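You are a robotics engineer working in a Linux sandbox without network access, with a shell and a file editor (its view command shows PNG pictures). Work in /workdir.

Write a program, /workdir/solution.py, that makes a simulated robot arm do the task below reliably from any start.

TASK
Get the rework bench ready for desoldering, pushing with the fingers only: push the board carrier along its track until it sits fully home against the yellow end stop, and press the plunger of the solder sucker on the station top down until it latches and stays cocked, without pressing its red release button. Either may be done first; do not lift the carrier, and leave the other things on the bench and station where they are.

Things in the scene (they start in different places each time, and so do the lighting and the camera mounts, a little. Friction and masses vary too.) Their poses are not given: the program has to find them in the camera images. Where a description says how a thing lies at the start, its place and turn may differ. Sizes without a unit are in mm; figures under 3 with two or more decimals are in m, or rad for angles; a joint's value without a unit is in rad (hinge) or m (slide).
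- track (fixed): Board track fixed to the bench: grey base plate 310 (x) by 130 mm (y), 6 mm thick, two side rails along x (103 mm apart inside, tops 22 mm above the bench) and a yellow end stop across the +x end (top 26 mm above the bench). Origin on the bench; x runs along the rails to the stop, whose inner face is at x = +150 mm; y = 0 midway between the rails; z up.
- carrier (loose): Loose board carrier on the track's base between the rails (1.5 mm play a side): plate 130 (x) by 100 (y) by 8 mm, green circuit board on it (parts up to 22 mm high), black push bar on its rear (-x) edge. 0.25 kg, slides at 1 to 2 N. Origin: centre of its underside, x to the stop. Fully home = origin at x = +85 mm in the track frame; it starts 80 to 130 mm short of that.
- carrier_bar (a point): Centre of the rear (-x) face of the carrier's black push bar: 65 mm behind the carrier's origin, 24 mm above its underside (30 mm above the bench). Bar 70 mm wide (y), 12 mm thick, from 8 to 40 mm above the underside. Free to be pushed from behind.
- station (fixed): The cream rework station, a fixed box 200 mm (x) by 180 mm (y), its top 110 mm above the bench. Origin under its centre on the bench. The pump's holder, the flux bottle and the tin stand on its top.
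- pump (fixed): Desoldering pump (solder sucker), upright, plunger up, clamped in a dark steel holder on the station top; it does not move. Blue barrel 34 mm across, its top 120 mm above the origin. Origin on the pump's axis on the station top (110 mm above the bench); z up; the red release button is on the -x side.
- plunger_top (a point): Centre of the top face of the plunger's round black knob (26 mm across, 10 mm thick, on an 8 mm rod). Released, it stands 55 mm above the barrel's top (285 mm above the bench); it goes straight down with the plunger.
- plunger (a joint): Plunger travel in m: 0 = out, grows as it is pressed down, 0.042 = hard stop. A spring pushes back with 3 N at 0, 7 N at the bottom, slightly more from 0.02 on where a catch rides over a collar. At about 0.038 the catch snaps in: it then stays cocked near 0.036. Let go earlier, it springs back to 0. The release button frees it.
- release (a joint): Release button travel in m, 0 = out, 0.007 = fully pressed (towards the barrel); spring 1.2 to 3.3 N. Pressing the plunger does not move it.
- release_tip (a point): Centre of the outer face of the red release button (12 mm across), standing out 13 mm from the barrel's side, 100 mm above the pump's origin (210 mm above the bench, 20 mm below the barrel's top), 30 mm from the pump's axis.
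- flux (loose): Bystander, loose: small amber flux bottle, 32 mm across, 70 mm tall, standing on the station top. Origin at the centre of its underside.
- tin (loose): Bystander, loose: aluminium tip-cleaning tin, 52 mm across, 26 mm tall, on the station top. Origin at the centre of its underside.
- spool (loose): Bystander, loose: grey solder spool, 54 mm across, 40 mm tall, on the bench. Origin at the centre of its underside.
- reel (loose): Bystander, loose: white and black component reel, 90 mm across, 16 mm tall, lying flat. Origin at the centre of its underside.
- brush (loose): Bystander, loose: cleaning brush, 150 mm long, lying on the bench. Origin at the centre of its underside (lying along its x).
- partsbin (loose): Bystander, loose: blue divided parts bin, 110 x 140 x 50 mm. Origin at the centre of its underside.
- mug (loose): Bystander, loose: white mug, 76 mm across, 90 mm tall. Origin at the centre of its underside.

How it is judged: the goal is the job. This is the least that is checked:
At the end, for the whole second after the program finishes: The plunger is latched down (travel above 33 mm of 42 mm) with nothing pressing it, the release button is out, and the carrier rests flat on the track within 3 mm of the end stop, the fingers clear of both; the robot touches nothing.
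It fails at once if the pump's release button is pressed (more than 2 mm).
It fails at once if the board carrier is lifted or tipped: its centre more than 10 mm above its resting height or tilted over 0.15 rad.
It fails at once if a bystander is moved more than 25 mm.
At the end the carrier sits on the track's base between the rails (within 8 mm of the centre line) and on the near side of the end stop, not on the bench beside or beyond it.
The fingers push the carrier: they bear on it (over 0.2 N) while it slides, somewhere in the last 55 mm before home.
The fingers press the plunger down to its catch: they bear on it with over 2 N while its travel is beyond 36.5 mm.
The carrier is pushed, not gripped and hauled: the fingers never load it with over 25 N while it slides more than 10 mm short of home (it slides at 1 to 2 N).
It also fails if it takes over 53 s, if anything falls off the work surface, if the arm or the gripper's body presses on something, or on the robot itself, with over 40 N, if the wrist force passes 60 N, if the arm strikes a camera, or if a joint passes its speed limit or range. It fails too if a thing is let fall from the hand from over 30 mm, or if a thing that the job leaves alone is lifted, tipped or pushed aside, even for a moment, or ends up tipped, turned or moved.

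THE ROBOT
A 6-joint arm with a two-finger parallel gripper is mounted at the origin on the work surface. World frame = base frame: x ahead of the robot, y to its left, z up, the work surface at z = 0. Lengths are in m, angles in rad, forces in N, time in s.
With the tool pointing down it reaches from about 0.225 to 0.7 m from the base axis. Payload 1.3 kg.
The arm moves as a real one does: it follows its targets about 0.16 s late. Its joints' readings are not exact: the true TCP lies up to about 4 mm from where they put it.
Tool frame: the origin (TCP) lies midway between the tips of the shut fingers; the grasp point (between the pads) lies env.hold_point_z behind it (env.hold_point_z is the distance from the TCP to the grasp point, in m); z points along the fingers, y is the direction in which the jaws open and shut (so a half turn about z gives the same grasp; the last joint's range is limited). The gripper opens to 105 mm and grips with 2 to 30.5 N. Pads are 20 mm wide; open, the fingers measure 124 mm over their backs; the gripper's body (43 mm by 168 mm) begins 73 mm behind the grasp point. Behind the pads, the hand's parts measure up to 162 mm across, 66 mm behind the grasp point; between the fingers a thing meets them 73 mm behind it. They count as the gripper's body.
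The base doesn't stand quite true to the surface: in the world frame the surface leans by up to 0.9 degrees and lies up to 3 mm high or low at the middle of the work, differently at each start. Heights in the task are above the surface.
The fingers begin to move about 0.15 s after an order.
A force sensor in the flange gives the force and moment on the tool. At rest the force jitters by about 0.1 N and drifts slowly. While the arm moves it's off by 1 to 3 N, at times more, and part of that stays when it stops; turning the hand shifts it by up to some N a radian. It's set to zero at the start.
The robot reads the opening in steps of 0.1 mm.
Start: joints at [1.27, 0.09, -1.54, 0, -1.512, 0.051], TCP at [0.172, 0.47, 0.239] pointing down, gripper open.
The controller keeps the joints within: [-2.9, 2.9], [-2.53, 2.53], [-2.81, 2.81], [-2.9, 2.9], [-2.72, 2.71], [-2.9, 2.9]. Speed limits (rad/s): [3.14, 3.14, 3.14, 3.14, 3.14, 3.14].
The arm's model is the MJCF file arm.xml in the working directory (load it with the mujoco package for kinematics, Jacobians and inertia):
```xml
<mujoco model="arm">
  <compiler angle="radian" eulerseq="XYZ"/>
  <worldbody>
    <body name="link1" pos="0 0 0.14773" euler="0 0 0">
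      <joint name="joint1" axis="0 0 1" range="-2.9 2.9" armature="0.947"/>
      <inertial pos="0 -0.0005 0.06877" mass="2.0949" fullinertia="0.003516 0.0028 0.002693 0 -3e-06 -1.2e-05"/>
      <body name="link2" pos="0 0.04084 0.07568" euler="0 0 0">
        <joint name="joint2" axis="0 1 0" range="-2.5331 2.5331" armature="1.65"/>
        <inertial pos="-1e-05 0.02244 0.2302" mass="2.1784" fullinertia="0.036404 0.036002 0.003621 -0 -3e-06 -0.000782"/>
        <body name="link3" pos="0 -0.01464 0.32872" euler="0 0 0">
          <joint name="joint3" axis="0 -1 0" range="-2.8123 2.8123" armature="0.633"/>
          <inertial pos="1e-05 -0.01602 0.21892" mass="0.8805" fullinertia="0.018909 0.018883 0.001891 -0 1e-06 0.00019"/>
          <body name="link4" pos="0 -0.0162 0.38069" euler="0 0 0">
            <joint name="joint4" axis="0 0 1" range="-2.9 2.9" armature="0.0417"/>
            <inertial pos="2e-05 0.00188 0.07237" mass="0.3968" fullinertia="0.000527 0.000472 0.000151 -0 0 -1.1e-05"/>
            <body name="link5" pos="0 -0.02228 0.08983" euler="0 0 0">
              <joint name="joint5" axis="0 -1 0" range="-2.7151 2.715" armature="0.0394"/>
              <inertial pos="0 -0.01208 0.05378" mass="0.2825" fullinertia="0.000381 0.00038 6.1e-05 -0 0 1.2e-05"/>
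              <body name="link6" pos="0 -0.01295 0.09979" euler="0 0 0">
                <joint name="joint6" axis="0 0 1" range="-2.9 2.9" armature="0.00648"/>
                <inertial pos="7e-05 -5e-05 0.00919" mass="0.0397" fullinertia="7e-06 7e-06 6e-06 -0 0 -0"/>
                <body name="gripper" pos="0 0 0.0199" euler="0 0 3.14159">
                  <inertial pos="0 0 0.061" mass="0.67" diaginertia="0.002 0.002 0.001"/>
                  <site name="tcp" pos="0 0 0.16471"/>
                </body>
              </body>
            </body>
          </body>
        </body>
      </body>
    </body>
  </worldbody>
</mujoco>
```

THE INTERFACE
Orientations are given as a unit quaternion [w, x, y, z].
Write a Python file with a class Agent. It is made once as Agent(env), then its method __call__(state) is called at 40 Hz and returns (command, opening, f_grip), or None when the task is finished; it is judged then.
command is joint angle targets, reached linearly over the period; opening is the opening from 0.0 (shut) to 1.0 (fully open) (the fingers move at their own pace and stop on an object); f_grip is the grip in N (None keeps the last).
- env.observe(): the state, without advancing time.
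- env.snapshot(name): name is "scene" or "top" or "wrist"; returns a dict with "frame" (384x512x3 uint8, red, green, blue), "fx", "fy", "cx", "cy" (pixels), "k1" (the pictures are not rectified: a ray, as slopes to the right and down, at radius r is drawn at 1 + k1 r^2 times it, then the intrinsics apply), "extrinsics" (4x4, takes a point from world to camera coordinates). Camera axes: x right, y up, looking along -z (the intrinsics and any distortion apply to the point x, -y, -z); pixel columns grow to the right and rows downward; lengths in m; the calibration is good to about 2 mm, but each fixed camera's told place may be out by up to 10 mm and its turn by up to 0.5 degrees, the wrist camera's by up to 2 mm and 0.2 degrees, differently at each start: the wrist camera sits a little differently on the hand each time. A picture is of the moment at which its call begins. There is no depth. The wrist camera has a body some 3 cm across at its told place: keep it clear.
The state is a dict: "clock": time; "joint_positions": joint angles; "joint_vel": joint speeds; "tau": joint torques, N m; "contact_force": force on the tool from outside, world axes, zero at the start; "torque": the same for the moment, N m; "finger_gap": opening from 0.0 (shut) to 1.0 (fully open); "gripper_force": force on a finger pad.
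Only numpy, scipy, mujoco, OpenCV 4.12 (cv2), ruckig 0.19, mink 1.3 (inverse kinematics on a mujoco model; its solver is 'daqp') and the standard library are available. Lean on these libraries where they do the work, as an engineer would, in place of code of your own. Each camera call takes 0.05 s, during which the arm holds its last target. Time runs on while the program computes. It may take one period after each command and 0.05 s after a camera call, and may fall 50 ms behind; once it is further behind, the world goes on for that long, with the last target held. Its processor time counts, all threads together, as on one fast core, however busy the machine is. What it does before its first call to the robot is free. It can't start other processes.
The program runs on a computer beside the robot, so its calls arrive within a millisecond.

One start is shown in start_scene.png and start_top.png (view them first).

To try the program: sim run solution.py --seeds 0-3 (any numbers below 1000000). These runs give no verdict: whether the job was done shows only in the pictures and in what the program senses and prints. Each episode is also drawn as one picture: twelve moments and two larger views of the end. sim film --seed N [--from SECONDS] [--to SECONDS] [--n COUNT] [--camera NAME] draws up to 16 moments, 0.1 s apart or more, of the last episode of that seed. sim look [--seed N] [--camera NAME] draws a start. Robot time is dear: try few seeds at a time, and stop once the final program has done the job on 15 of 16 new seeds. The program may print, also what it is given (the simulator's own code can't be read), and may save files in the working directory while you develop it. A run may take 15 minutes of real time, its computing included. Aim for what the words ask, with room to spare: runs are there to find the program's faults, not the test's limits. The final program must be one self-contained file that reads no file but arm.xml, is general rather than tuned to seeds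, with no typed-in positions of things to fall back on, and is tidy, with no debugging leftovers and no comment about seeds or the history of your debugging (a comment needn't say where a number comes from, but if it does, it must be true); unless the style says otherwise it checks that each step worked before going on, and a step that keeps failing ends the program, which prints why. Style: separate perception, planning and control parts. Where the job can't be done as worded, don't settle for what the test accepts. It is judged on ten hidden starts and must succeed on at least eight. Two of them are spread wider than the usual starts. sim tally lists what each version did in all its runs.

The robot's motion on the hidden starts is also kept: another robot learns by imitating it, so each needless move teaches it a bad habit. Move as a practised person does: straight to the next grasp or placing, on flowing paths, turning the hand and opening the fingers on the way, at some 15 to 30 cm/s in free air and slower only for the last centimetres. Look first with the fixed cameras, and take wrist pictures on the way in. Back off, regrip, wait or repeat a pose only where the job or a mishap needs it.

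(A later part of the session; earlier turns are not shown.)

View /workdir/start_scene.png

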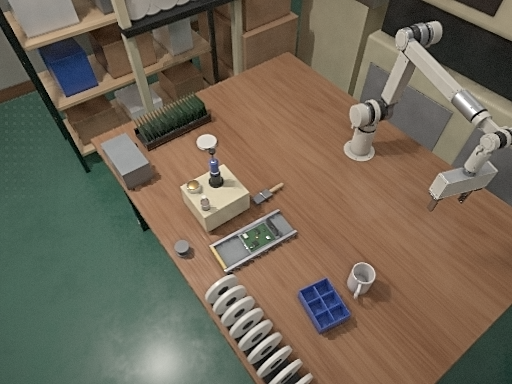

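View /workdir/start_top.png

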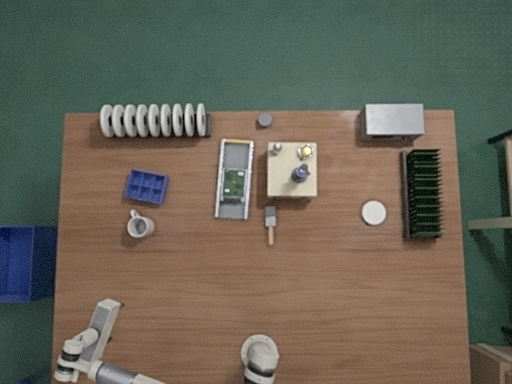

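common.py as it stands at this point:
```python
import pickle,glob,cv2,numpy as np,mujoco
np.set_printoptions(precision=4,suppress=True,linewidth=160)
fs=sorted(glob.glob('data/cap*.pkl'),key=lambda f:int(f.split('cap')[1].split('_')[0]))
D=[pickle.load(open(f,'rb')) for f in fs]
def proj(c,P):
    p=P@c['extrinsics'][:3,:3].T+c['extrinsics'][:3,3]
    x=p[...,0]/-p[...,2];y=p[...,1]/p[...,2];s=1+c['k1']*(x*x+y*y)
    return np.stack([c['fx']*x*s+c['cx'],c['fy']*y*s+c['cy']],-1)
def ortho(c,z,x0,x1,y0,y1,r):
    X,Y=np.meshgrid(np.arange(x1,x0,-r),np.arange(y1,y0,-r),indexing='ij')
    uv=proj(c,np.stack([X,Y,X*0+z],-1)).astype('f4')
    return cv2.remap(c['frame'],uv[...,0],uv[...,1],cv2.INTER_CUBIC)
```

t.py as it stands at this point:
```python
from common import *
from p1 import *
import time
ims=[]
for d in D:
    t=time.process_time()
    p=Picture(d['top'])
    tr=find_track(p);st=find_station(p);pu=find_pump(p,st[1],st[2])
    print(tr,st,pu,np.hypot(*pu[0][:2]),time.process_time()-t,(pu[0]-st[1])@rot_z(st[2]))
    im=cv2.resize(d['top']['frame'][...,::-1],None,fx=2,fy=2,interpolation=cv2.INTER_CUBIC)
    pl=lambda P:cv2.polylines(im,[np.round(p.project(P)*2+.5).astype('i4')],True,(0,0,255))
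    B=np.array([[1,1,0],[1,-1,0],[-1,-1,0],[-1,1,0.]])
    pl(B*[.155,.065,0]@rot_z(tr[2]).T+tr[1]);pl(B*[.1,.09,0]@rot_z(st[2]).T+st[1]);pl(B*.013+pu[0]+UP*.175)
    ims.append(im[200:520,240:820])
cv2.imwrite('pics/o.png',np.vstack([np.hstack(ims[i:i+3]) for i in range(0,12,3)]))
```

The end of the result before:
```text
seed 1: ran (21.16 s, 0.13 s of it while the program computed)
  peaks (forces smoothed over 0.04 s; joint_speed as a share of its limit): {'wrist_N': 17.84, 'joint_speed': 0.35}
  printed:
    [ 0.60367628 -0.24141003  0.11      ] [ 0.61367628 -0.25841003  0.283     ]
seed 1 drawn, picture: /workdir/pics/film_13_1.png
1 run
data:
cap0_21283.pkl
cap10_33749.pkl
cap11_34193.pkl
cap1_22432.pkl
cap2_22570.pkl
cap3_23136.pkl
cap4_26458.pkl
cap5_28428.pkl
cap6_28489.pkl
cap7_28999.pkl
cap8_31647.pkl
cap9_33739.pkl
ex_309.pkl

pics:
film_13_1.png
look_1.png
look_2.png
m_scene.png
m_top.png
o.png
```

```bash
cd /workdir; cat > t2.py <<'E'
from common import *
log,shots,info=pickle.load(open('data/ex_309.pkl','rb'))
ims=[cv2.putText(s['frame'][...,::-1].copy(),'%d %s'%(i,t),(5,20),0,.7,(0,0,255),2) for i,(t,s,st) in enumerate(shots)]
ims+=[ims[0]*0]*(-len(ims)%4)
cv2.imwrite('pics/o.png',np.vstack([np.hstack(ims[i:i+4]) for i in range(0,16,4)]))
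cv2.imwrite('pics/o2.png',np.vstack([np.hstack(ims[i:i+4]) for i in range(12,len(ims),4)]))
for i,(tag,t,p,x,f,g,tq) in enumerate(log):
    if tag in('home','press','w','back') and i%2==0 or i%5==0 or 28<i<45 or (tag=='rel'): print(tag,'%.3f'%t,np.round(p[:3]*1e3,1),np.round(x*1e3,1),np.round(f,1),'%.2f'%g)
E
python t2.py
```

View /workdir/pics/o.png

View /workdir/pics/o2.png

View /workdir/pics/film_13_1.png

```text
toT 0.000 [171.8 469.5 238.2] [171.8 469.5 238.2] [0. 0. 0.] 1.00
toT 0.308 [173.4 468.8 237.8] [171.8 469.6 238.2] [-0.   0.2 -0.1] 1.00
toT 0.433 [181.  465.2 236. ] [172.2 469.5 238.2] [-0.5  0.7  0.1] 0.87
toT 0.558 [196.9 457.8 232.2] [177.9 468.2 238. ] [0.1 1.  0.9] 0.61
toT 0.683 [221.8 446.1 226.3] [190.9 461.9 233.9] [-1.   0.9 -1. ] 0.33
toT 0.808 [254.7 430.6 218.4] [212.4 451.6 228.7] [-1.4  0.1  0.3] 0.07
toT 0.908 [285.6 416.1 211.1] [235.5 440.8 225. ] [-1.9  1.3 -0.8] 0.01
toT 0.933 [293.7 412.2 209.1] [242.1 437.8 224.2] [-3.3 -0.3 -0.6] 0.01
toT 0.958 [302.  408.3 207.2] [248.9 434.7 223.2] [-0.9 -0.9 -1.2] 0.00
toT 0.983 [310.4 404.4 205.2] [256.  431.4 222. ] [-1.7 -0.9  0.4] 0.00
toT 1.008 [318.9 400.4 203.1] [263.3 428.1 220.6] [-3.3 -1.5  0.7] 0.00
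toT 1.033 [327.4 396.4 201.1] [270.9 424.6 218.9] [-3.2 -1.5  2.3] 0.00
toT 1.058 [336.  392.4 199.1] [278.5 420.8 216.9] [-4.3 -1.2  1.1] 0.00
toT 1.083 [344.5 388.4 197. ] [286.2 416.8 214.6] [-4.  -0.4  1.4] 0.00
toT 1.158 [353.  384.4 195. ] [309.5 404.3 207. ] [-3.4 -2.3 -1.7] 0.00
toT 1.183 [361.5 380.4 193. ] [316.2 400.7 204.9] [-3.7 -1.5 -1.1] 0.00
toT 1.208 [369.9 376.4 191. ] [322.  397.6 203.2] [-3.2 -0.8 -1.3] 0.00
toT 1.233 [378.2 372.6 189. ] [327.6 394.8 201.7] [-4.5  0.1 -0.4] 0.00
toT 1.258 [386.3 368.7 187.1] [333.6 392.1 200.4] [-4.2  0.4 -0.3] 0.00
toT 1.283 [394.3 365.  185.2] [340.  389.1 199. ] [-4.2  0.1  1. ] 0.00
toT 1.308 [402.1 361.3 183.3] [346.9 386.1 197.6] [-5.4  0.4  1.8] 0.00
toT 1.333 [409.8 357.7 181.5] [354.2 382.8 196. ] [-3.6 -1.1  1.3] 0.00
toT 1.358 [417.2 354.2 179.8] [361.7 379.4 194.4] [-4.4 -0.2  1.1] 0.00
toT 1.533 [450.1 338.7 171.9] [409.1 356.5 182.6] [-6.3  0.8  0.3] 0.00
toT 1.658 [475. 327. 166.] [436.9 343.7 176.5] [-6.9  1.2 -1.2] 0.00
toT 1.833 [490.9 319.6 162.2] [470.8 327.4 168. ] [-7.2 -0.1  1.2] 0.00
toT 1.958 [498.5 316.  160.4] [484.7 321.5 164.6] [-7.5  0.5 -0. ] 0.00
toT 2.083 [500.1 315.2 160. ] [494.7 317.3 161.7] [-7.1  1.  -0.6] 0.00
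down 2.258 [500.1 315.2 158.9] [499.3 315.5 160.1] [-7.2  1.1 -0.1] 0.00
down 2.383 [500.1 315.2 149.7] [500.  315.7 159.7] [-7.9  1.2 -0.2] 0.00
down 2.508 [500.1 315.2 129.4] [502.  317.  156.3] [-8.4  1.4  0.8] 0.00
down 2.683 [500.1 315.2 101.1] [500.9 316.  130.5] [-7.7 -0.5  0.1] 0.00
down 2.858 [500.1 315.2  71.3] [501.  316.  100.9] [-6.5  0.8 -0.8] 0.00
down 2.983 [500.1 315.2  47.1] [500.6 315.7  79.8] [-8.3  0.3  0.1] 0.00
down 3.158 [500.1 315.2  33.5] [500.1 315.3  52.3] [-6.7 -0.5  0. ] 0.00
down 3.283 [500.1 315.2  30. ] [500.2 315.4  38.8] [-7.2  0.9 -0.3] 0.00
w 3.333 [500.1 315.2  30. ] [500.  315.2  34.9] [-8.7  0.6 -0.8] 0.00
w 3.433 [500.1 315.2  30. ] [499.9 315.2  31. ] [-7.5  0.7  0.4] 0.00
w 3.458 [500.1 315.2  30. ] [500.  315.2  30.7] [-7.7  0.3  0.8] 0.00
w 3.483 [500.1 315.2  30. ] [500.1 315.3  30.6] [-7.3  0.8  0.4] 0.00
w 3.533 [500.1 315.2  30. ] [500.2 315.4  30.5] [-7.3  1.   0. ] 0.00
w 3.583 [500.1 315.2  30. ] [500.3 315.5  30.5] [-7.2  1.1 -0.2] 0.00
w 3.633 [500.1 315.2  30. ] [500.4 315.5  30.5] [-6.8  1.  -0.1] 0.00
w 3.683 [500.1 315.2  30. ] [500.4 315.5  30.5] [-6.9  1.  -0.1] 0.00
w 3.708 [500.1 315.2  30. ] [500.4 315.5  30.5] [-6.9  1.1 -0.4] 0.00
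w 3.733 [500.1 315.2  30. ] [500.4 315.5  30.5] [-7.1  0.9 -0.2] 0.00
push 3.833 [500.2 315.2  30. ] [500.3 315.4  30.3] [-7.3  1.2 -0.5] 0.00
push 3.958 [501.2 315.2  30. ] [500.3 315.2  30.2] [-7.5  1.2  0.2] 0.00
push 4.083 [504.3 315.   30. ] [500.2 314.7  29.1] [-7.7  1.4 -0.5] 0.00
push 4.208 [510.  314.7  30. ] [501.4 313.9  27.7] [-7.6  0.  -0.6] 0.00
push 4.333 [518.1 314.3  30. ] [506.9 314.2  28.7] [-8.7  0.3  0.3] 0.00
push 4.458 [528.4 313.7  30. ] [514.7 314.2  29.6] [-7.9 -0.   0.3] 0.00
push 4.583 [540.2 313.1  30. ] [524.4 313.9  29.9] [-7.9  0.   0.7] 0.00
push 4.708 [552.5 312.5  30. ] [535.7 313.3  29.9] [-7.  -0.3 -1. ] 0.00
push 4.833 [564.4 311.9  30. ] [547.5 312.7  29.8] [-8.3  0.5  0.8] 0.00
push 5.008 [575.1 311.3  30. ] [562.4 311.8  29.7] [-8.7  0.3  0.5] 0.00
push 5.133 [583.7 310.9  30. ] [571.  311.4  29.6] [-7.5  0.7  0.1] 0.00
push 5.258 [589.9 310.5  30. ] [580.1 311.   29.7] [-8.3  1.3 -1.4] 0.00
push 5.383 [593.5 310.3  30. ] [587.4 310.6  29.8] [-8.4  0.1 -0.7] 0.00
push 5.508 [594.9 310.3  30. ] [591.9 310.3  29.7] [-8.3  0.4 -0.3] 0.00
home 5.633 [595.  310.3  30. ] [594.1 310.2  29.8] [-8.6  0.6 -0.3] 0.00
home 5.683 [595.8 310.2  30. ] [594.5 310.2  29.8] [-8.8  0.6 -0.5] 0.00
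home 5.733 [596.5 310.2  30. ] [594.7 310.3  29.9] [-9.   0.6 -0.1] 0.00
home 5.758 [596.9 310.2  30. ] [594.8 310.2  29.9] [-8.9  0.4 -0.3] 0.00
home 5.783 [597.3 310.1  30. ] [594.9 310.2  29.9] [-8.7  0.1 -0.4] 0.00
home 5.833 [598.  310.1  30. ] [595.4 310.2  30. ] [-8.6  0.3 -0.3] 0.00
home 5.883 [598.8 310.1  30. ] [596.1 310.2  30. ] [-9.   0.5 -0.6] 0.00
home 5.933 [599.5 310.   30. ] [596.8 310.2  30. ] [-8.9  0.9 -0.4] 0.00
home 5.983 [600.2 310.   30. ] [597.6 310.2  30.1] [-10.    0.2  -0.5] 0.00
home 6.008 [600.6 310.   30. ] [598.  310.2  30.1] [-9.3  0.5 -0.4] 0.00
home 6.033 [601.  309.9  30. ] [598.4 310.1  30. ] [-8.8  0.   0.1] 0.00
home 6.083 [601.7 309.9  30. ] [599.1 310.1  30.1] [-7.9  0.3  0.1] 0.00
home 6.133 [602.5 309.9  30. ] [599.9 310.   30. ] [-8.4  0.8 -0.7] 0.00
home 6.183 [603.2 309.8  30. ] [600.6 310.   30. ] [-8.9  0.4 -0.5] 0.00
home 6.233 [604.  309.8  30. ] [601.4 309.9  30. ] [-9.   1.1 -0.5] 0.00
home 6.258 [604.4 309.8  30. ] [601.8 309.9  30. ] [-9.1  1.1 -0.3] 0.00
home 6.283 [604.7 309.8  30. ] [602.1 309.9  30. ] [-9.3  0.8 -1. ] 0.00
home 6.333 [605.5 309.7  30. ] [602.9 309.8  30. ] [-9.3  1.  -0.8] 0.00
home 6.383 [606.2 309.7  30. ] [603.6 309.8  30. ] [-9.3  0.5 -0.6] 0.00
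home 6.433 [607.  309.6  30. ] [604.4 309.8  30. ] [-8.5  1.3 -0.4] 0.00
home 6.483 [607.7 309.6  30. ] [605.1 309.7  30. ] [-7.9  0.3 -1. ] 0.00
home 6.508 [608.1 309.6  30. ] [605.5 309.7  30. ] [-7.6  0.1 -0.5] 0.00
home 6.533 [608.5 309.6  30. ] [605.9 309.7  30. ] [-7.9  0.6 -0.6] 0.00
home 6.583 [609.2 309.5  30. ] [606.6 309.6  30. ] [-7.9  0.8 -0.4] 0.00
home 6.633 [610.  309.5  30. ] [607.4 309.6  30. ] [-7.5  0.7 -0.4] 0.00
home 6.683 [610.7 309.4  30. ] [608.1 309.6  30. ] [-8.5  0.5 -0.3] 0.00
home 6.733 [611.5 309.4  30. ] [608.9 309.5  30. ] [-8.4  0.2 -0.2] 0.00
home 6.758 [611.9 309.4  30. ] [609.2 309.5  30. ] [-8.3  0.2 -0.1] 0.00
home 6.783 [612.2 309.4  30. ] [609.6 309.5  30. ] [-8.4  0.7 -0.4] 0.00
home 6.833 [613.  309.3  30. ] [610.4 309.4  30. ] [-8.3  1.1 -0.9] 0.00
home 6.883 [613.7 309.3  30. ] [611.1 309.4  30. ] [-7.9  1.  -0.7] 0.00
home 6.933 [614.5 309.2  30. ] [611.9 309.4  30. ] [-8.   0.9 -0.6] 0.00
home 6.983 [615.2 309.2  30. ] [612.6 309.3  30. ] [-7.6  0.7 -0.3] 0.00
home 7.008 [615.6 309.2  30. ] [613.  309.3  30. ] [-7.7  0.4 -0.1] 0.00
home 7.033 [616.  309.2  30. ] [613.4 309.3  30. ] [-7.5  0.3 -0.6] 0.00
home 7.083 [616.7 309.1  30. ] [614.1 309.3  30. ] [-8.  -0.  -0.4] 0.00
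home 7.133 [617.5 309.1  30. ] [614.9 309.2  30. ] [-8.7  0.4  0.1] 0.00
home 7.183 [618.2 309.   30. ] [615.6 309.2  30. ] [-9.   0.4 -0.9] 0.00
home 7.233 [619. 309.  30.] [616.4 309.1  30. ] [-8.4 -0.1 -0.6] 0.00
home 7.258 [619.3 309.   30. ] [616.7 309.1  30. ] [-8.7  0.  -0.6] 0.00
home 7.283 [619.7 309.   30. ] [617.1 309.1  30. ] [-8.6 -0.1 -0.5] 0.00
home 7.333 [620.5 308.9  30. ] [617.9 309.1  30. ] [-8.9  0.3 -0.1] 0.00
home 7.383 [621.2 308.9  30. ] [618.6 309.   30. ] [-8.7 -0.2  0. ] 0.00
home 7.433 [622.  308.8  30. ] [619.4 309.   30. ] [-8.7  0.4 -0.3] 0.00
home 7.483 [622.7 308.8  30. ] [620.1 308.9  30. ] [-9.   0.6 -0.2] 0.00
home 7.508 [623.1 308.8  30. ] [620.5 308.9  30. ] [-9.   0.3  0. ] 0.00
home 7.533 [623.5 308.8  30. ] [620.9 308.9  30. ] [-9.   0.5 -0.6] 0.00
home 7.583 [624.2 308.7  30. ] [621.6 308.9  30. ] [-8.7  0.5 -0.2] 0.00
home 7.633 [625.  308.7  30. ] [622.4 308.8  30. ] [-8.   0.4 -0.5] 0.00
home 7.683 [625.7 308.7  30. ] [623.1 308.8  30. ] [-7.9 -0.1 -0.1] 0.00
home 7.733 [626.5 308.6  30. ] [623.9 308.7  30. ] [-7.9  0.4  0.3] 0.00
home 7.758 [626.8 308.6  30. ] [624.2 308.7  30. ] [-7.6 -0.1  0.6] 0.00
home 7.783 [627.2 308.6  30. ] [624.6 308.7  30. ] [-8.  -0.1  0.4] 0.00
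home 7.833 [628.  308.5  30. ] [625.4 308.7  30. ] [-8.5  0.6  0.1] 0.00
home 7.883 [628.7 308.5  30. ] [626.1 308.6  30. ] [-7.9  0.2 -0.5] 0.00
home 7.933 [629.5 308.5  30. ] [626.9 308.6  30. ] [-8.1 -0.2 -0.1] 0.00
home 7.983 [630.2 308.4  30. ] [627.2 308.4  30. ] [-10.2  -0.9   1.9] 0.00
home 8.008 [630.6 308.4  30. ] [627.2 308.3  30. ] [-11.8  -0.8   2.5] 0.00
home 8.033 [631.  308.4  30. ] [627.2 308.3  30. ] [-13.4  -1.1   3.3] 0.00
w 8.083 [631.3 308.4  30. ] [627.2 308.3  30. ] [-16.1  -1.5   5. ] 0.00
w 8.133 [631.3 308.4  30. ] [627.2 308.3  30. ] [-18.1  -2.    6.2] 0.00
w 8.183 [631.3 308.4  30. ] [627.2 308.3  30. ] [-19.8  -2.6   7.4] 0.00
w 8.233 [631.3 308.4  30. ] [627.2 308.3  30. ] [-20.9  -2.6   7.6] 0.00
w 8.258 [631.3 308.4  30. ] [627.2 308.3  30. ] [-21.4  -3.    7.9] 0.00
w 8.283 [631.3 308.4  30. ] [627.2 308.3  30. ] [-21.6  -3.    8. ] 0.00
w 8.333 [631.3 308.4  30. ] [627.2 308.3  30. ] [-21.5  -3.2   8.1] 0.00
w 8.383 [631.3 308.4  30. ] [627.2 308.3  30. ] [-21.6  -3.1   8.2] 0.00
w 8.433 [631.3 308.4  30. ] [627.2 308.3  30. ] [-21.6  -3.    8. ] 0.00
back 8.483 [631.3 308.4  30. ] [627.2 308.2  30. ] [-21.7  -3.2   8. ] 0.00
back 8.558 [631.2 308.4  30. ] [627.2 308.3  30. ] [-21.8  -3.4   8. ] 0.00
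back 8.583 [630.8 308.4  30. ] [627.2 308.3  30. ] [-21.8  -3.1   8. ] 0.00
back 8.633 [629.3 308.5  30. ] [627.2 308.3  30. ] [-21.8  -3.1   8.2] 0.00
back 8.683 [626.6 308.6  30. ] [627.2 308.3  30. ] [-21.8  -3.1   8.1] 0.00
back 8.733 [623.2 308.8  30. ] [627.2 308.3  30. ] [-21.2  -2.9   8.3] 0.00
back 8.783 [619.5 309.   30. ] [627.2 308.3  29.9] [-19.5  -1.4   9.8] 0.00
back 8.808 [617.7 309.1  30. ] [627.2 308.2  29.9] [-16.9  -1.    8.4] 0.00
back 8.833 [616.1 309.2  30. ] [627.2 308.3  29.9] [-13.3  -1.    6.1] 0.00
back 8.883 [613.4 309.3  30. ] [626.6 308.2  29.3] [-7.3  0.2  0.5] 0.00
back 8.933 [611.9 309.4  30. ] [623.5 307.5  28.2] [-7.8  0.4 -1.4] 0.00
back 8.983 [611.4 309.4  30. ] [619.8 307.3  27.7] [-7.4  0.4 -0.5] 0.00
up 9.058 [611.4 309.4  30.1] [615.4 307.6  28. ] [-6.6  0.2 -0.2] 0.00
up 9.183 [611.4 309.4  32.5] [612.5 308.7  29.4] [-6.9  0.1  0.4] 0.00
up 9.308 [611.4 309.4  41.4] [612.2 309.3  31.2] [-7.2  1.3 -0.5] 0.00
up 9.433 [611.4 309.4  58.6] [610.3 308.5  36. ] [-7.3  0.1 -0.4] 0.00
up 9.558 [611.4 309.4  84.6] [609.5 308.2  49.2] [-7.1  0.8 -0.4] 0.00
up 9.733 [611.4 309.4 118.1] [610.9 309.1  84.5] [-7.2  0.1  0.6] 0.00
up 9.858 [611.4 309.4 156.9] [610.9 309.1 108.2] [-7.1 -0.3 -1.3] 0.00
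up 10.033 [611.4 309.4 198.3] [611.6 309.5 150.7] [-6.7 -0.1 -0.4] 0.00
up 10.208 [611.4 309.4 239.1] [611.7 309.5 196.7] [-7.  -0.9  1.5] 0.00
up 10.333 [611.4 309.4 276.1] [610.9 309.1 229.1] [-6.5 -0.4 -1.5] 0.00
up 10.508 [611.4 309.4 306.8] [611.2 309.3 274.4] [-6.7 -0.7 -1.3] 0.00
up 10.633 [611.4 309.4 329.4] [610.8 309.  301.5] [-7.7  0.3 -0.9] 0.00
up 10.758 [611.4 309.4 343.1] [610.9 309.1 327.3] [-8.1  0.8 -1.1] 0.00
up 10.883 [611.4 309.4 349. ] [610.9 309.1 344.7] [-7.2 -0.1 -0.5] 0.00
up 11.008 [611.4 309.4 350. ] [610.8 309.1 353.4] [-7.4  0.2 -0.2] 0.00
toP 11.133 [611.3 308.7 350. ] [610.8 309.  355.5] [-7.5  0.6 -0.8] 0.00
toP 11.258 [611.3 304.1 349.9] [610.7 308.9 354.3] [-7.8 -0.2  1.1] 0.00
toP 11.383 [611.1 293.  349.6] [610.9 308.  348.6] [-6.8  1.3  0.5] 0.00
toP 11.508 [610.9 273.9 349. ] [610.7 300.2 347.7] [-6.8  0.5 -0.8] 0.00
toP 11.633 [610.5 246.2 348.3] [610.5 284.5 347.7] [-8.6  0.8 -0.1] 0.00
toP 11.758 [610.  210.3 347.3] [610.4 260.3 347.3] [-6.9  0.7  0.1] 0.00
toP 11.883 [609.4 167.2 346.1] [610.1 227.7 346.6] [-8.3  2.4  1.4] 0.00
toP 12.008 [608.7 118.5 344.8] [609.9 187.5 345.7] [-5.7 -0.5 -0.4] 0.00
toP 12.133 [608.   66.2 343.4] [609.5 141.1 344.7] [-7.6  1.6 -0.8] 0.00
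toP 12.258 [607.2  12.5 341.9] [609.   90.3 343.5] [-8.3  2.8  0. ] 0.00
toP 12.433 [606.5 -40.2 340.5] [608.2  17.8 341.8] [-8.7 -2.1  0.9] 0.00
toP 12.558 [605.8 -89.8 339.1] [607.5 -20.6 340.9] [-7.8  2.1  0.7] 0.00
toP 12.733 [ 605.2 -134.2  337.9] [605.2 -75.8 341.1] [-8.9  1.5  1.6] 0.00
toP 12.908 [ 604.6 -171.6  336.9] [ 605.  -129.   340.1] [-7.7  0.   0.2] 0.00
toP 13.033 [ 604.2 -201.   336.1] [ 604.4 -156.9  339.2] [-9.2  2.1  1.1] 0.00
toP 13.208 [ 603.9 -221.9  335.5] [ 604.1 -195.   338.1] [-8.4  2.   1.6] 0.00
toP 13.333 [ 603.8 -234.5  335.2] [ 604.  -212.8  337.1] [-8.   2.1 -0.2] 0.00
toP 13.458 [ 603.7 -240.2  335. ] [ 603.9 -228.4  335.9] [-8.9  1.7  0.5] 0.00
toP 13.583 [ 603.7 -241.4  335. ] [ 603.7 -237.4  335.1] [-9.8  1.5 -0.3] 0.00
w 13.633 [ 603.7 -241.4  335. ] [ 603.7 -239.2  335. ] [-9.   1.6 -0.4] 0.00
w 13.733 [ 603.7 -241.4  335. ] [ 603.7 -240.7  334.9] [-9.1  2.7 -0.3] 0.00
w 13.758 [ 603.7 -241.4  335. ] [ 603.7 -240.9  335. ] [-8.9  2.8 -0.3] 0.00
w 13.783 [ 603.7 -241.4  335. ] [ 603.7 -240.9  335. ] [-8.9  2.6 -0.7] 0.00
w 13.833 [ 603.7 -241.4  335. ] [ 603.7 -241.   335. ] [-8.5  2.6 -0.7] 0.00
w 13.883 [ 603.7 -241.4  335. ] [ 603.7 -241.   335.1] [-8.8  2.7 -0.7] 0.00
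w 13.933 [ 603.7 -241.4  335. ] [ 603.7 -241.1  335.1] [-8.9  2.9 -0.8] 0.00
w 13.983 [ 603.7 -241.4  335. ] [ 603.7 -241.1  335.1] [-8.9  2.9 -0.6] 0.00
w 14.008 [ 603.7 -241.4  335. ] [ 603.7 -241.1  335.1] [-8.8  2.8 -0.8] 0.00
w 14.033 [ 603.7 -241.4  335. ] [ 603.7 -241.2  335.1] [-8.8  3.  -0.8] 0.00
near 14.183 [ 603.7 -241.5  334.8] [ 603.7 -241.3  335. ] [-8.5  2.7 -0.3] 0.00
near 14.308 [ 604.7 -243.2  331.4] [ 603.7 -241.4  334.9] [-8.9  2.9 -0.4] 0.00
near 14.433 [ 607.  -247.   323.5] [ 604.4 -242.5  333.9] [-9.4  2.8 -0.7] 0.00
near 14.558 [ 609.8 -251.9  313.4] [ 606.7 -245.7  329.1] [-9.2  3.1  0.2] 0.00
near 14.733 [ 612.3 -256.   304.9] [ 609.6 -251.5  314.8] [-9.4  1.7  0.5] 0.00
near 14.858 [ 613.5 -258.1  300.6] [ 611.5 -254.8  307.9] [-9.3  2.2  0.5] 0.00
press 14.983 [ 613.7 -258.4  300. ] [ 612.9 -257.3  302.3] [-8.6  1.1  0.4] 0.00
press 15.033 [ 613.7 -258.4  299. ] [ 613.2 -257.9  301. ] [-8.9  1.1 -0. ] 0.00
press 15.083 [ 613.7 -258.4  298. ] [ 613.4 -258.2  300.4] [-9.   1.2  0.2] 0.00
press 15.108 [ 613.7 -258.4  297.5] [ 613.5 -258.3  300.2] [-9.3  0.7  0.6] 0.00
press 15.133 [ 613.7 -258.4  297. ] [ 613.6 -258.3  299.9] [-9.4  1.1  1. ] 0.00
press 15.183 [ 613.7 -258.4  296. ] [ 613.8 -258.4  298.9] [-9.1  1.6  0. ] 0.00
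press 15.233 [ 613.7 -258.4  295. ] [ 613.9 -258.5  297.5] [-9.4  2.2 -0.6] 0.00
press 15.283 [ 613.7 -258.4  294. ] [ 613.9 -258.5  295.9] [-9.4  2.6 -0.4] 0.00
press 15.333 [ 613.7 -258.4  293. ] [ 614.  -258.5  294.2] [-9.   1.4 -0.3] 0.00
press 15.358 [ 613.7 -258.4  292.5] [ 614.  -258.5  293.3] [-8.3  1.3  0.5] 0.00
press 15.383 [ 613.7 -258.4  292. ] [ 614.  -258.5  292.5] [-8.3  1.2  0.5] 0.00
press 15.433 [ 613.7 -258.4  291. ] [ 614.  -258.5  290.9] [-8.8  1.6  0.8] 0.00
press 15.483 [ 613.7 -258.4  290. ] [ 614.  -258.5  289.8] [-8.9  1.3  0.5] 0.00
press 15.533 [ 613.7 -258.4  289. ] [ 613.9 -258.5  289.3] [-9.   1.8 -0.1] 0.00
press 15.583 [ 613.7 -258.4  288. ] [ 613.9 -258.5  289. ] [-9.4  1.2 -0.3] 0.00
press 15.608 [ 613.7 -258.4  287.5] [ 613.9 -258.4  288.8] [-9.2  1.5 -0.3] 0.00
press 15.633 [ 613.7 -258.4  287. ] [ 613.9 -258.4  288.7] [-9.5  1.3 -0.3] 0.00
press 15.683 [ 613.7 -258.4  286. ] [ 613.8 -258.4  288.2] [-9.4  2.1 -0.3] 0.00
press 15.733 [ 613.7 -258.4  285. ] [ 613.8 -258.4  287.7] [-9.5  2.2  1.9] 0.00
press 15.783 [ 613.7 -258.4  284. ] [ 613.8 -258.4  287.8] [-10.2   2.3   1.8] 0.00
press 15.833 [ 613.7 -258.4  283. ] [ 613.8 -258.4  287.6] [-10.4   2.3   2.7] 0.00
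press 15.858 [ 613.7 -258.4  282.5] [ 613.8 -258.4  287.4] [-11.    2.4   2.9] 0.00
press 15.883 [ 613.7 -258.4  282. ] [ 613.9 -258.4  287. ] [-10.6   2.3   3.1] 0.00
press 15.933 [ 613.7 -258.4  281. ] [ 613.8 -258.4  286. ] [-10.4   2.5   3.5] 0.00
press 15.983 [ 613.7 -258.4  280. ] [ 613.8 -258.4  284.8] [-10.3   1.8   3.3] 0.00
press 16.033 [ 613.7 -258.4  279. ] [ 613.8 -258.4  283.6] [-11.    1.4   3.8] 0.00
press 16.083 [ 613.7 -258.4  278. ] [ 613.8 -258.4  282.4] [-9.9  1.   3.7] 0.00
press 16.108 [ 613.7 -258.4  277.5] [ 613.8 -258.4  281.9] [-10.1   0.8   3.9] 0.00
press 16.133 [ 613.7 -258.4  277. ] [ 613.8 -258.4  281.3] [-10.    1.2   3.4] 0.00
press 16.183 [ 613.7 -258.4  276. ] [ 613.8 -258.5  280.2] [-10.3   2.4   4. ] 0.00
press 16.233 [ 613.7 -258.4  275. ] [ 613.8 -258.5  279.1] [-9.8  2.4  4.2] 0.00
press 16.283 [ 613.7 -258.4  274. ] [ 613.8 -258.5  278.1] [-9.6  2.8  3.8] 0.00
press 16.333 [ 613.7 -258.4  273. ] [ 613.8 -258.5  277. ] [-9.4  2.2  4.3] 0.00
press 16.358 [ 613.7 -258.4  272.5] [ 613.7 -258.5  276.5] [-9.8  2.   4.1] 0.00
press 16.383 [ 613.7 -258.4  272. ] [ 613.8 -258.4  276. ] [-9.6  1.6  4.2] 0.00
press 16.433 [ 613.7 -258.4  271. ] [ 613.7 -258.5  275. ] [-9.5  1.8  4.7] 0.00
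press 16.483 [ 613.7 -258.4  270. ] [ 613.7 -258.5  273.9] [-10.    1.7   4. ] 0.00
press 16.533 [ 613.7 -258.4  269. ] [ 613.7 -258.5  272.9] [-10.    2.6   4.5] 0.00
press 16.583 [ 613.7 -258.4  268. ] [ 613.7 -258.5  271.9] [-9.8  2.   4.7] 0.00
press 16.608 [ 613.7 -258.4  267.5] [ 613.7 -258.5  271.4] [-9.8  2.2  4.9] 0.00
press 16.633 [ 613.7 -258.4  267. ] [ 613.7 -258.5  270.9] [-9.9  2.6  4.9] 0.00
press 16.683 [ 613.7 -258.4  266. ] [ 613.7 -258.5  269.9] [-10.2   1.8   5.6] 0.00
press 16.733 [ 613.7 -258.4  265. ] [ 613.7 -258.5  268.9] [-10.1   2.    5.4] 0.00
press 16.783 [ 613.7 -258.4  264. ] [ 613.7 -258.5  267.9] [-10.    1.4   4.9] 0.00
press 16.833 [ 613.7 -258.4  263. ] [ 613.7 -258.5  266.9] [-10.1   2.1   4.8] 0.00
press 16.858 [ 613.7 -258.4  262.5] [ 613.7 -258.5  266.4] [-9.7  2.5  5.1] 0.00
press 16.883 [ 613.7 -258.4  262. ] [ 613.7 -258.5  266. ] [-9.9  2.   5.9] 0.00
press 16.933 [ 613.7 -258.4  261. ] [ 613.7 -258.5  265.3] [-10.3   2.3   6.6] 0.00
press 16.983 [ 613.7 -258.4  260. ] [ 613.7 -258.5  264.7] [-11.2   1.7   7.2] 0.00
press 17.033 [ 613.7 -258.4  259. ] [ 613.7 -258.5  263.9] [-10.3   2.    7.2] 0.00
press 17.083 [ 613.7 -258.4  258. ] [ 613.7 -258.5  263. ] [-10.6   2.    6.7] 0.00
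press 17.108 [ 613.7 -258.4  257.5] [ 613.7 -258.5  262.5] [-10.7   2.4   7. ] 0.00
press 17.133 [ 613.7 -258.4  257. ] [ 613.7 -258.5  262. ] [-11.2   2.9   7.3] 0.00
press 17.183 [ 613.7 -258.4  256. ] [ 613.7 -258.5  261.1] [-10.9   3.3   7.1] 0.00
press 17.233 [ 613.7 -258.4  255. ] [ 613.7 -258.5  260.1] [-10.7   3.    7. ] 0.00
press 17.283 [ 613.7 -258.4  254. ] [ 613.7 -258.5  259.2] [-10.5   2.4   7.4] 0.00
press 17.333 [ 613.7 -258.4  253. ] [ 613.7 -258.5  258.2] [-10.8   2.3   6.2] 0.00
press 17.358 [ 613.7 -258.4  252.5] [ 613.7 -258.5  257.7] [-10.1   2.3   6.3] 0.00
press 17.383 [ 613.7 -258.4  252. ] [ 613.7 -258.5  257.3] [-10.5   2.5   5.9] 0.00
press 17.433 [ 613.7 -258.4  251. ] [ 613.7 -258.5  256.2] [-10.7   2.4   6.8] 0.00
press 17.483 [ 613.7 -258.4  250. ] [ 613.7 -258.5  255.1] [-10.2   2.7   6.9] 0.00
press 17.533 [ 613.7 -258.4  249. ] [ 613.6 -258.5  254.1] [-10.5   2.6   6.9] 0.00
press 17.583 [ 613.7 -258.4  248. ] [ 613.6 -258.5  253.2] [-10.6   2.7   7.1] 0.00
press 17.608 [ 613.7 -258.4  247.5] [ 613.6 -258.5  252.7] [-11.3   2.8   7.3] 0.00
press 17.633 [ 613.7 -258.4  247. ] [ 613.6 -258.5  252.2] [-11.2   2.7   7. ] 0.00
press 17.683 [ 613.7 -258.4  246. ] [ 613.6 -258.5  251.3] [-11.4   2.6   6.9] 0.00
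press 17.733 [ 613.7 -258.4  245. ] [ 613.6 -258.5  250.3] [-10.8   3.1   6.5] 0.00
press 17.783 [ 613.7 -258.4  244. ] [ 613.6 -258.6  249.1] [-10.6   3.7   7.2] 0.00
press 17.833 [ 613.7 -258.4  243. ] [ 613.6 -258.6  248.1] [-10.7   3.6   7.7] 0.00
press 17.858 [ 613.7 -258.4  242.5] [ 613.6 -258.6  247.6] [-10.    3.2   7.9] 0.00
press 17.883 [ 613.7 -258.4  242. ] [ 613.6 -258.6  247.1] [-10.2   3.    7.7] 0.00
press 17.933 [ 613.7 -258.4  241. ] [ 613.6 -258.6  246.2] [-11.2   3.3   7.5] 0.00
press 17.983 [ 613.7 -258.4  240. ] [ 613.6 -258.6  245.7] [-12.5   3.    9.6] 0.00
press 18.033 [ 613.7 -258.4  239. ] [ 613.7 -258.6  245.7] [-12.9   3.3  10.3] 0.00
press 18.083 [ 613.7 -258.4  238. ] [ 613.7 -258.6  245.7] [-13.3   3.5  12. ] 0.00
press 18.108 [ 613.7 -258.4  237.5] [ 613.7 -258.6  245.7] [-13.4   3.7  12.9] 0.00
press 18.133 [ 613.7 -258.4  237. ] [ 613.8 -258.6  245.7] [-13.9   3.7  13.6] 0.00
w 18.183 [ 613.7 -258.4  237. ] [ 613.8 -258.6  245.7] [-14.4   3.8  15.2] 0.00
w 18.233 [ 613.7 -258.4  237. ] [ 613.8 -258.7  245.7] [-15.1   3.7  16.4] 0.00
w 18.283 [ 613.7 -258.4  237. ] [ 613.8 -258.7  245.7] [-15.1   3.9  16.9] 0.00
w 18.333 [ 613.7 -258.4  237. ] [ 613.9 -258.7  245.7] [-15.3   3.8  16.7] 0.00
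w 18.358 [ 613.7 -258.4  237. ] [ 613.9 -258.7  245.7] [-15.5   4.   16.9] 0.00
w 18.383 [ 613.7 -258.4  237. ] [ 613.9 -258.7  245.7] [-15.6   4.2  17.1] 0.00
w 18.433 [ 613.7 -258.4  237. ] [ 613.9 -258.7  245.7] [-15.8   3.9  16.9] 0.00
rel 18.458 [ 613.7 -258.4  237. ] [ 613.9 -258.7  245.7] [-15.8   3.8  17.2] 0.00
rel 18.483 [ 613.7 -258.4  237.1] [ 613.9 -258.7  245.7] [-15.8   4.   17.1] 0.00
rel 18.508 [ 613.7 -258.4  237.2] [ 613.9 -258.7  245.7] [-15.9   3.9  17. ] 0.00
rel 18.533 [ 613.7 -258.4  237.5] [ 613.9 -258.7  245.7] [-15.7   4.1  17.2] 0.00
rel 18.558 [ 613.7 -258.4  237.9] [ 613.9 -258.7  245.7] [-15.9   3.8  16.8] 0.00
rel 18.583 [ 613.7 -258.4  238.6] [ 613.9 -258.7  245.7] [-15.7   4.   17.1] 0.00
rel 18.608 [ 613.7 -258.4  239.4] [ 613.9 -258.7  245.7] [-15.7   4.1  16.9] 0.00
rel 18.633 [ 613.7 -258.4  240.5] [ 613.9 -258.7  245.7] [-15.7   4.2  17. ] 0.00
rel 18.658 [ 613.7 -258.4  241.8] [ 613.9 -258.7  245.7] [-15.8   4.   17.1] 0.00
rel 18.683 [ 613.7 -258.4  243.3] [ 613.9 -258.7  245.7] [-15.7   4.1  17.1] 0.00
rel 18.708 [ 613.7 -258.4  245.1] [ 613.8 -258.7  245.7] [-15.4   3.5  16.8] 0.00
rel 18.733 [ 613.7 -258.4  247.1] [ 613.8 -258.6  245.7] [-14.1   2.7  15.3] 0.00
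rel 18.758 [ 613.7 -258.4  249.4] [ 613.7 -258.6  245.7] [-12.5   2.2  11.8] 0.00
rel 18.783 [ 613.7 -258.4  251.9] [ 613.6 -258.6  245.8] [-11.3   1.9   7.2] 0.00
rel 18.808 [ 613.7 -258.4  254.6] [ 613.5 -258.5  246.1] [-9.1  1.3  6.1] 0.00
rel 18.833 [ 613.7 -258.4  257.6] [ 613.4 -258.5  247. ] [-8.5  0.9  6.8] 0.00
rel 18.858 [ 613.7 -258.4  260.7] [ 613.4 -258.5  248.2] [-7.6  1.   6.5] 0.00
rel 18.883 [ 613.7 -258.4  264. ] [ 613.4 -258.5  249.9] [-7.4  0.3  6.4] 0.00
rel 18.908 [ 613.7 -258.4  267.4] [ 613.4 -258.5  251.9] [-6.8  0.2  5.3] 0.00
rel 18.933 [ 613.7 -258.4  271. ] [ 612.9 -258.2  253.4] [-9.1  0.9  0.5] 0.00
rel 18.958 [ 613.7 -258.4  274.6] [ 612.4 -258.   254.7] [-8.7  1.4 -0.4] 0.00
rel 18.983 [ 613.7 -258.4  278.4] [ 612.1 -257.9  256.2] [-9.1  2.1 -0.4] 0.00
rel 19.008 [ 613.7 -258.4  282.2] [ 612.  -257.8  258. ] [-9.5  1.5 -1.3] 0.00
rel 19.033 [ 613.7 -258.4  286. ] [ 611.9 -257.8  260.3] [-9.6  1.7 -0.9] 0.00
rel 19.058 [ 613.7 -258.4  289.8] [ 611.9 -257.8  263. ] [-9.5  1.2 -1.4] 0.00
rel 19.133 [ 613.7 -258.4  293.6] [ 612.3 -257.9  273. ] [-9.7  0.7 -0.2] 0.00
rel 19.158 [ 613.7 -258.4  297.4] [ 612.5 -258.   276.2] [-9.9  0.9 -0.2] 0.00
rel 19.183 [ 613.7 -258.4  301. ] [ 612.6 -258.   279. ] [-9.8  1.8 -0.1] 0.00
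rel 19.208 [ 613.7 -258.4  304.6] [ 612.6 -258.   281.6] [-9.3  1.4 -0.4] 0.00
rel 19.233 [ 613.7 -258.4  308. ] [ 612.4 -258.   284.1] [-8.1  0.9 -0.4] 0.00
rel 19.258 [ 613.7 -258.4  311.3] [ 612.3 -257.9  286.8] [-7.9  1.1 -1.1] 0.00
rel 19.283 [ 613.7 -258.4  314.4] [ 612.3 -257.9  289.8] [-7.6  1.8 -1.4] 0.00
rel 19.358 [ 613.7 -258.4  317.4] [ 612.5 -258.   299.5] [-8.2  1.8 -0.6] 0.00
rel 19.383 [ 613.7 -258.4  320.1] [ 612.8 -258.1  302.5] [-8.2  1.4 -0.1] 0.00
rel 19.408 [ 613.7 -258.4  322.6] [ 612.8 -258.1  305. ] [-9.1  0.8 -0.3] 0.00
rel 19.433 [ 613.7 -258.4  324.9] [ 612.8 -258.1  307.3] [-9.2  1.7 -0.3] 0.00
rel 19.458 [ 613.7 -258.4  326.9] [ 612.7 -258.1  309.4] [-8.5  1.1 -0. ] 0.00
rel 19.483 [ 613.7 -258.4  328.7] [ 612.6 -258.   311.6] [-9.2  0.9 -0.5] 0.00
rel 19.508 [ 613.7 -258.4  330.2] [ 612.6 -258.   314. ] [-8.9  2.3 -0.5] 0.00
rel 19.583 [ 613.7 -258.4  331.5] [ 612.8 -258.1  320.8] [-9.2  1.2 -0.1] 0.00
rel 19.608 [ 613.7 -258.4  332.6] [ 612.9 -258.1  322.8] [-9.4  2.   0.2] 0.00
rel 19.633 [ 613.7 -258.4  333.4] [ 612.9 -258.2  324.4] [-9.4  2.  -0.2] 0.00
rel 19.658 [ 613.7 -258.4  334.1] [ 612.9 -258.1  325.7] [-10.2   2.    0.2] 0.00
rel 19.683 [ 613.7 -258.4  334.5] [ 612.9 -258.1  327. ] [-10.7   1.1   0.1] 0.00
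rel 19.708 [ 613.7 -258.4  334.8] [ 612.9 -258.2  328.2] [-9.6  1.  -0.4] 0.00
rel 19.733 [ 613.7 -258.4  334.9] [ 613.  -258.2  329.4] [-9.6  1.4 -0.5] 0.00
rel 19.758 [ 613.7 -258.4  335. ] [ 613.1 -258.2  330.4] [-8.9  1.5 -0.5] 0.00
rel 19.783 [ 613.7 -258.4  335. ] [ 613.2 -258.3  331.4] [-8.7  0.6  0. ] 0.00
```

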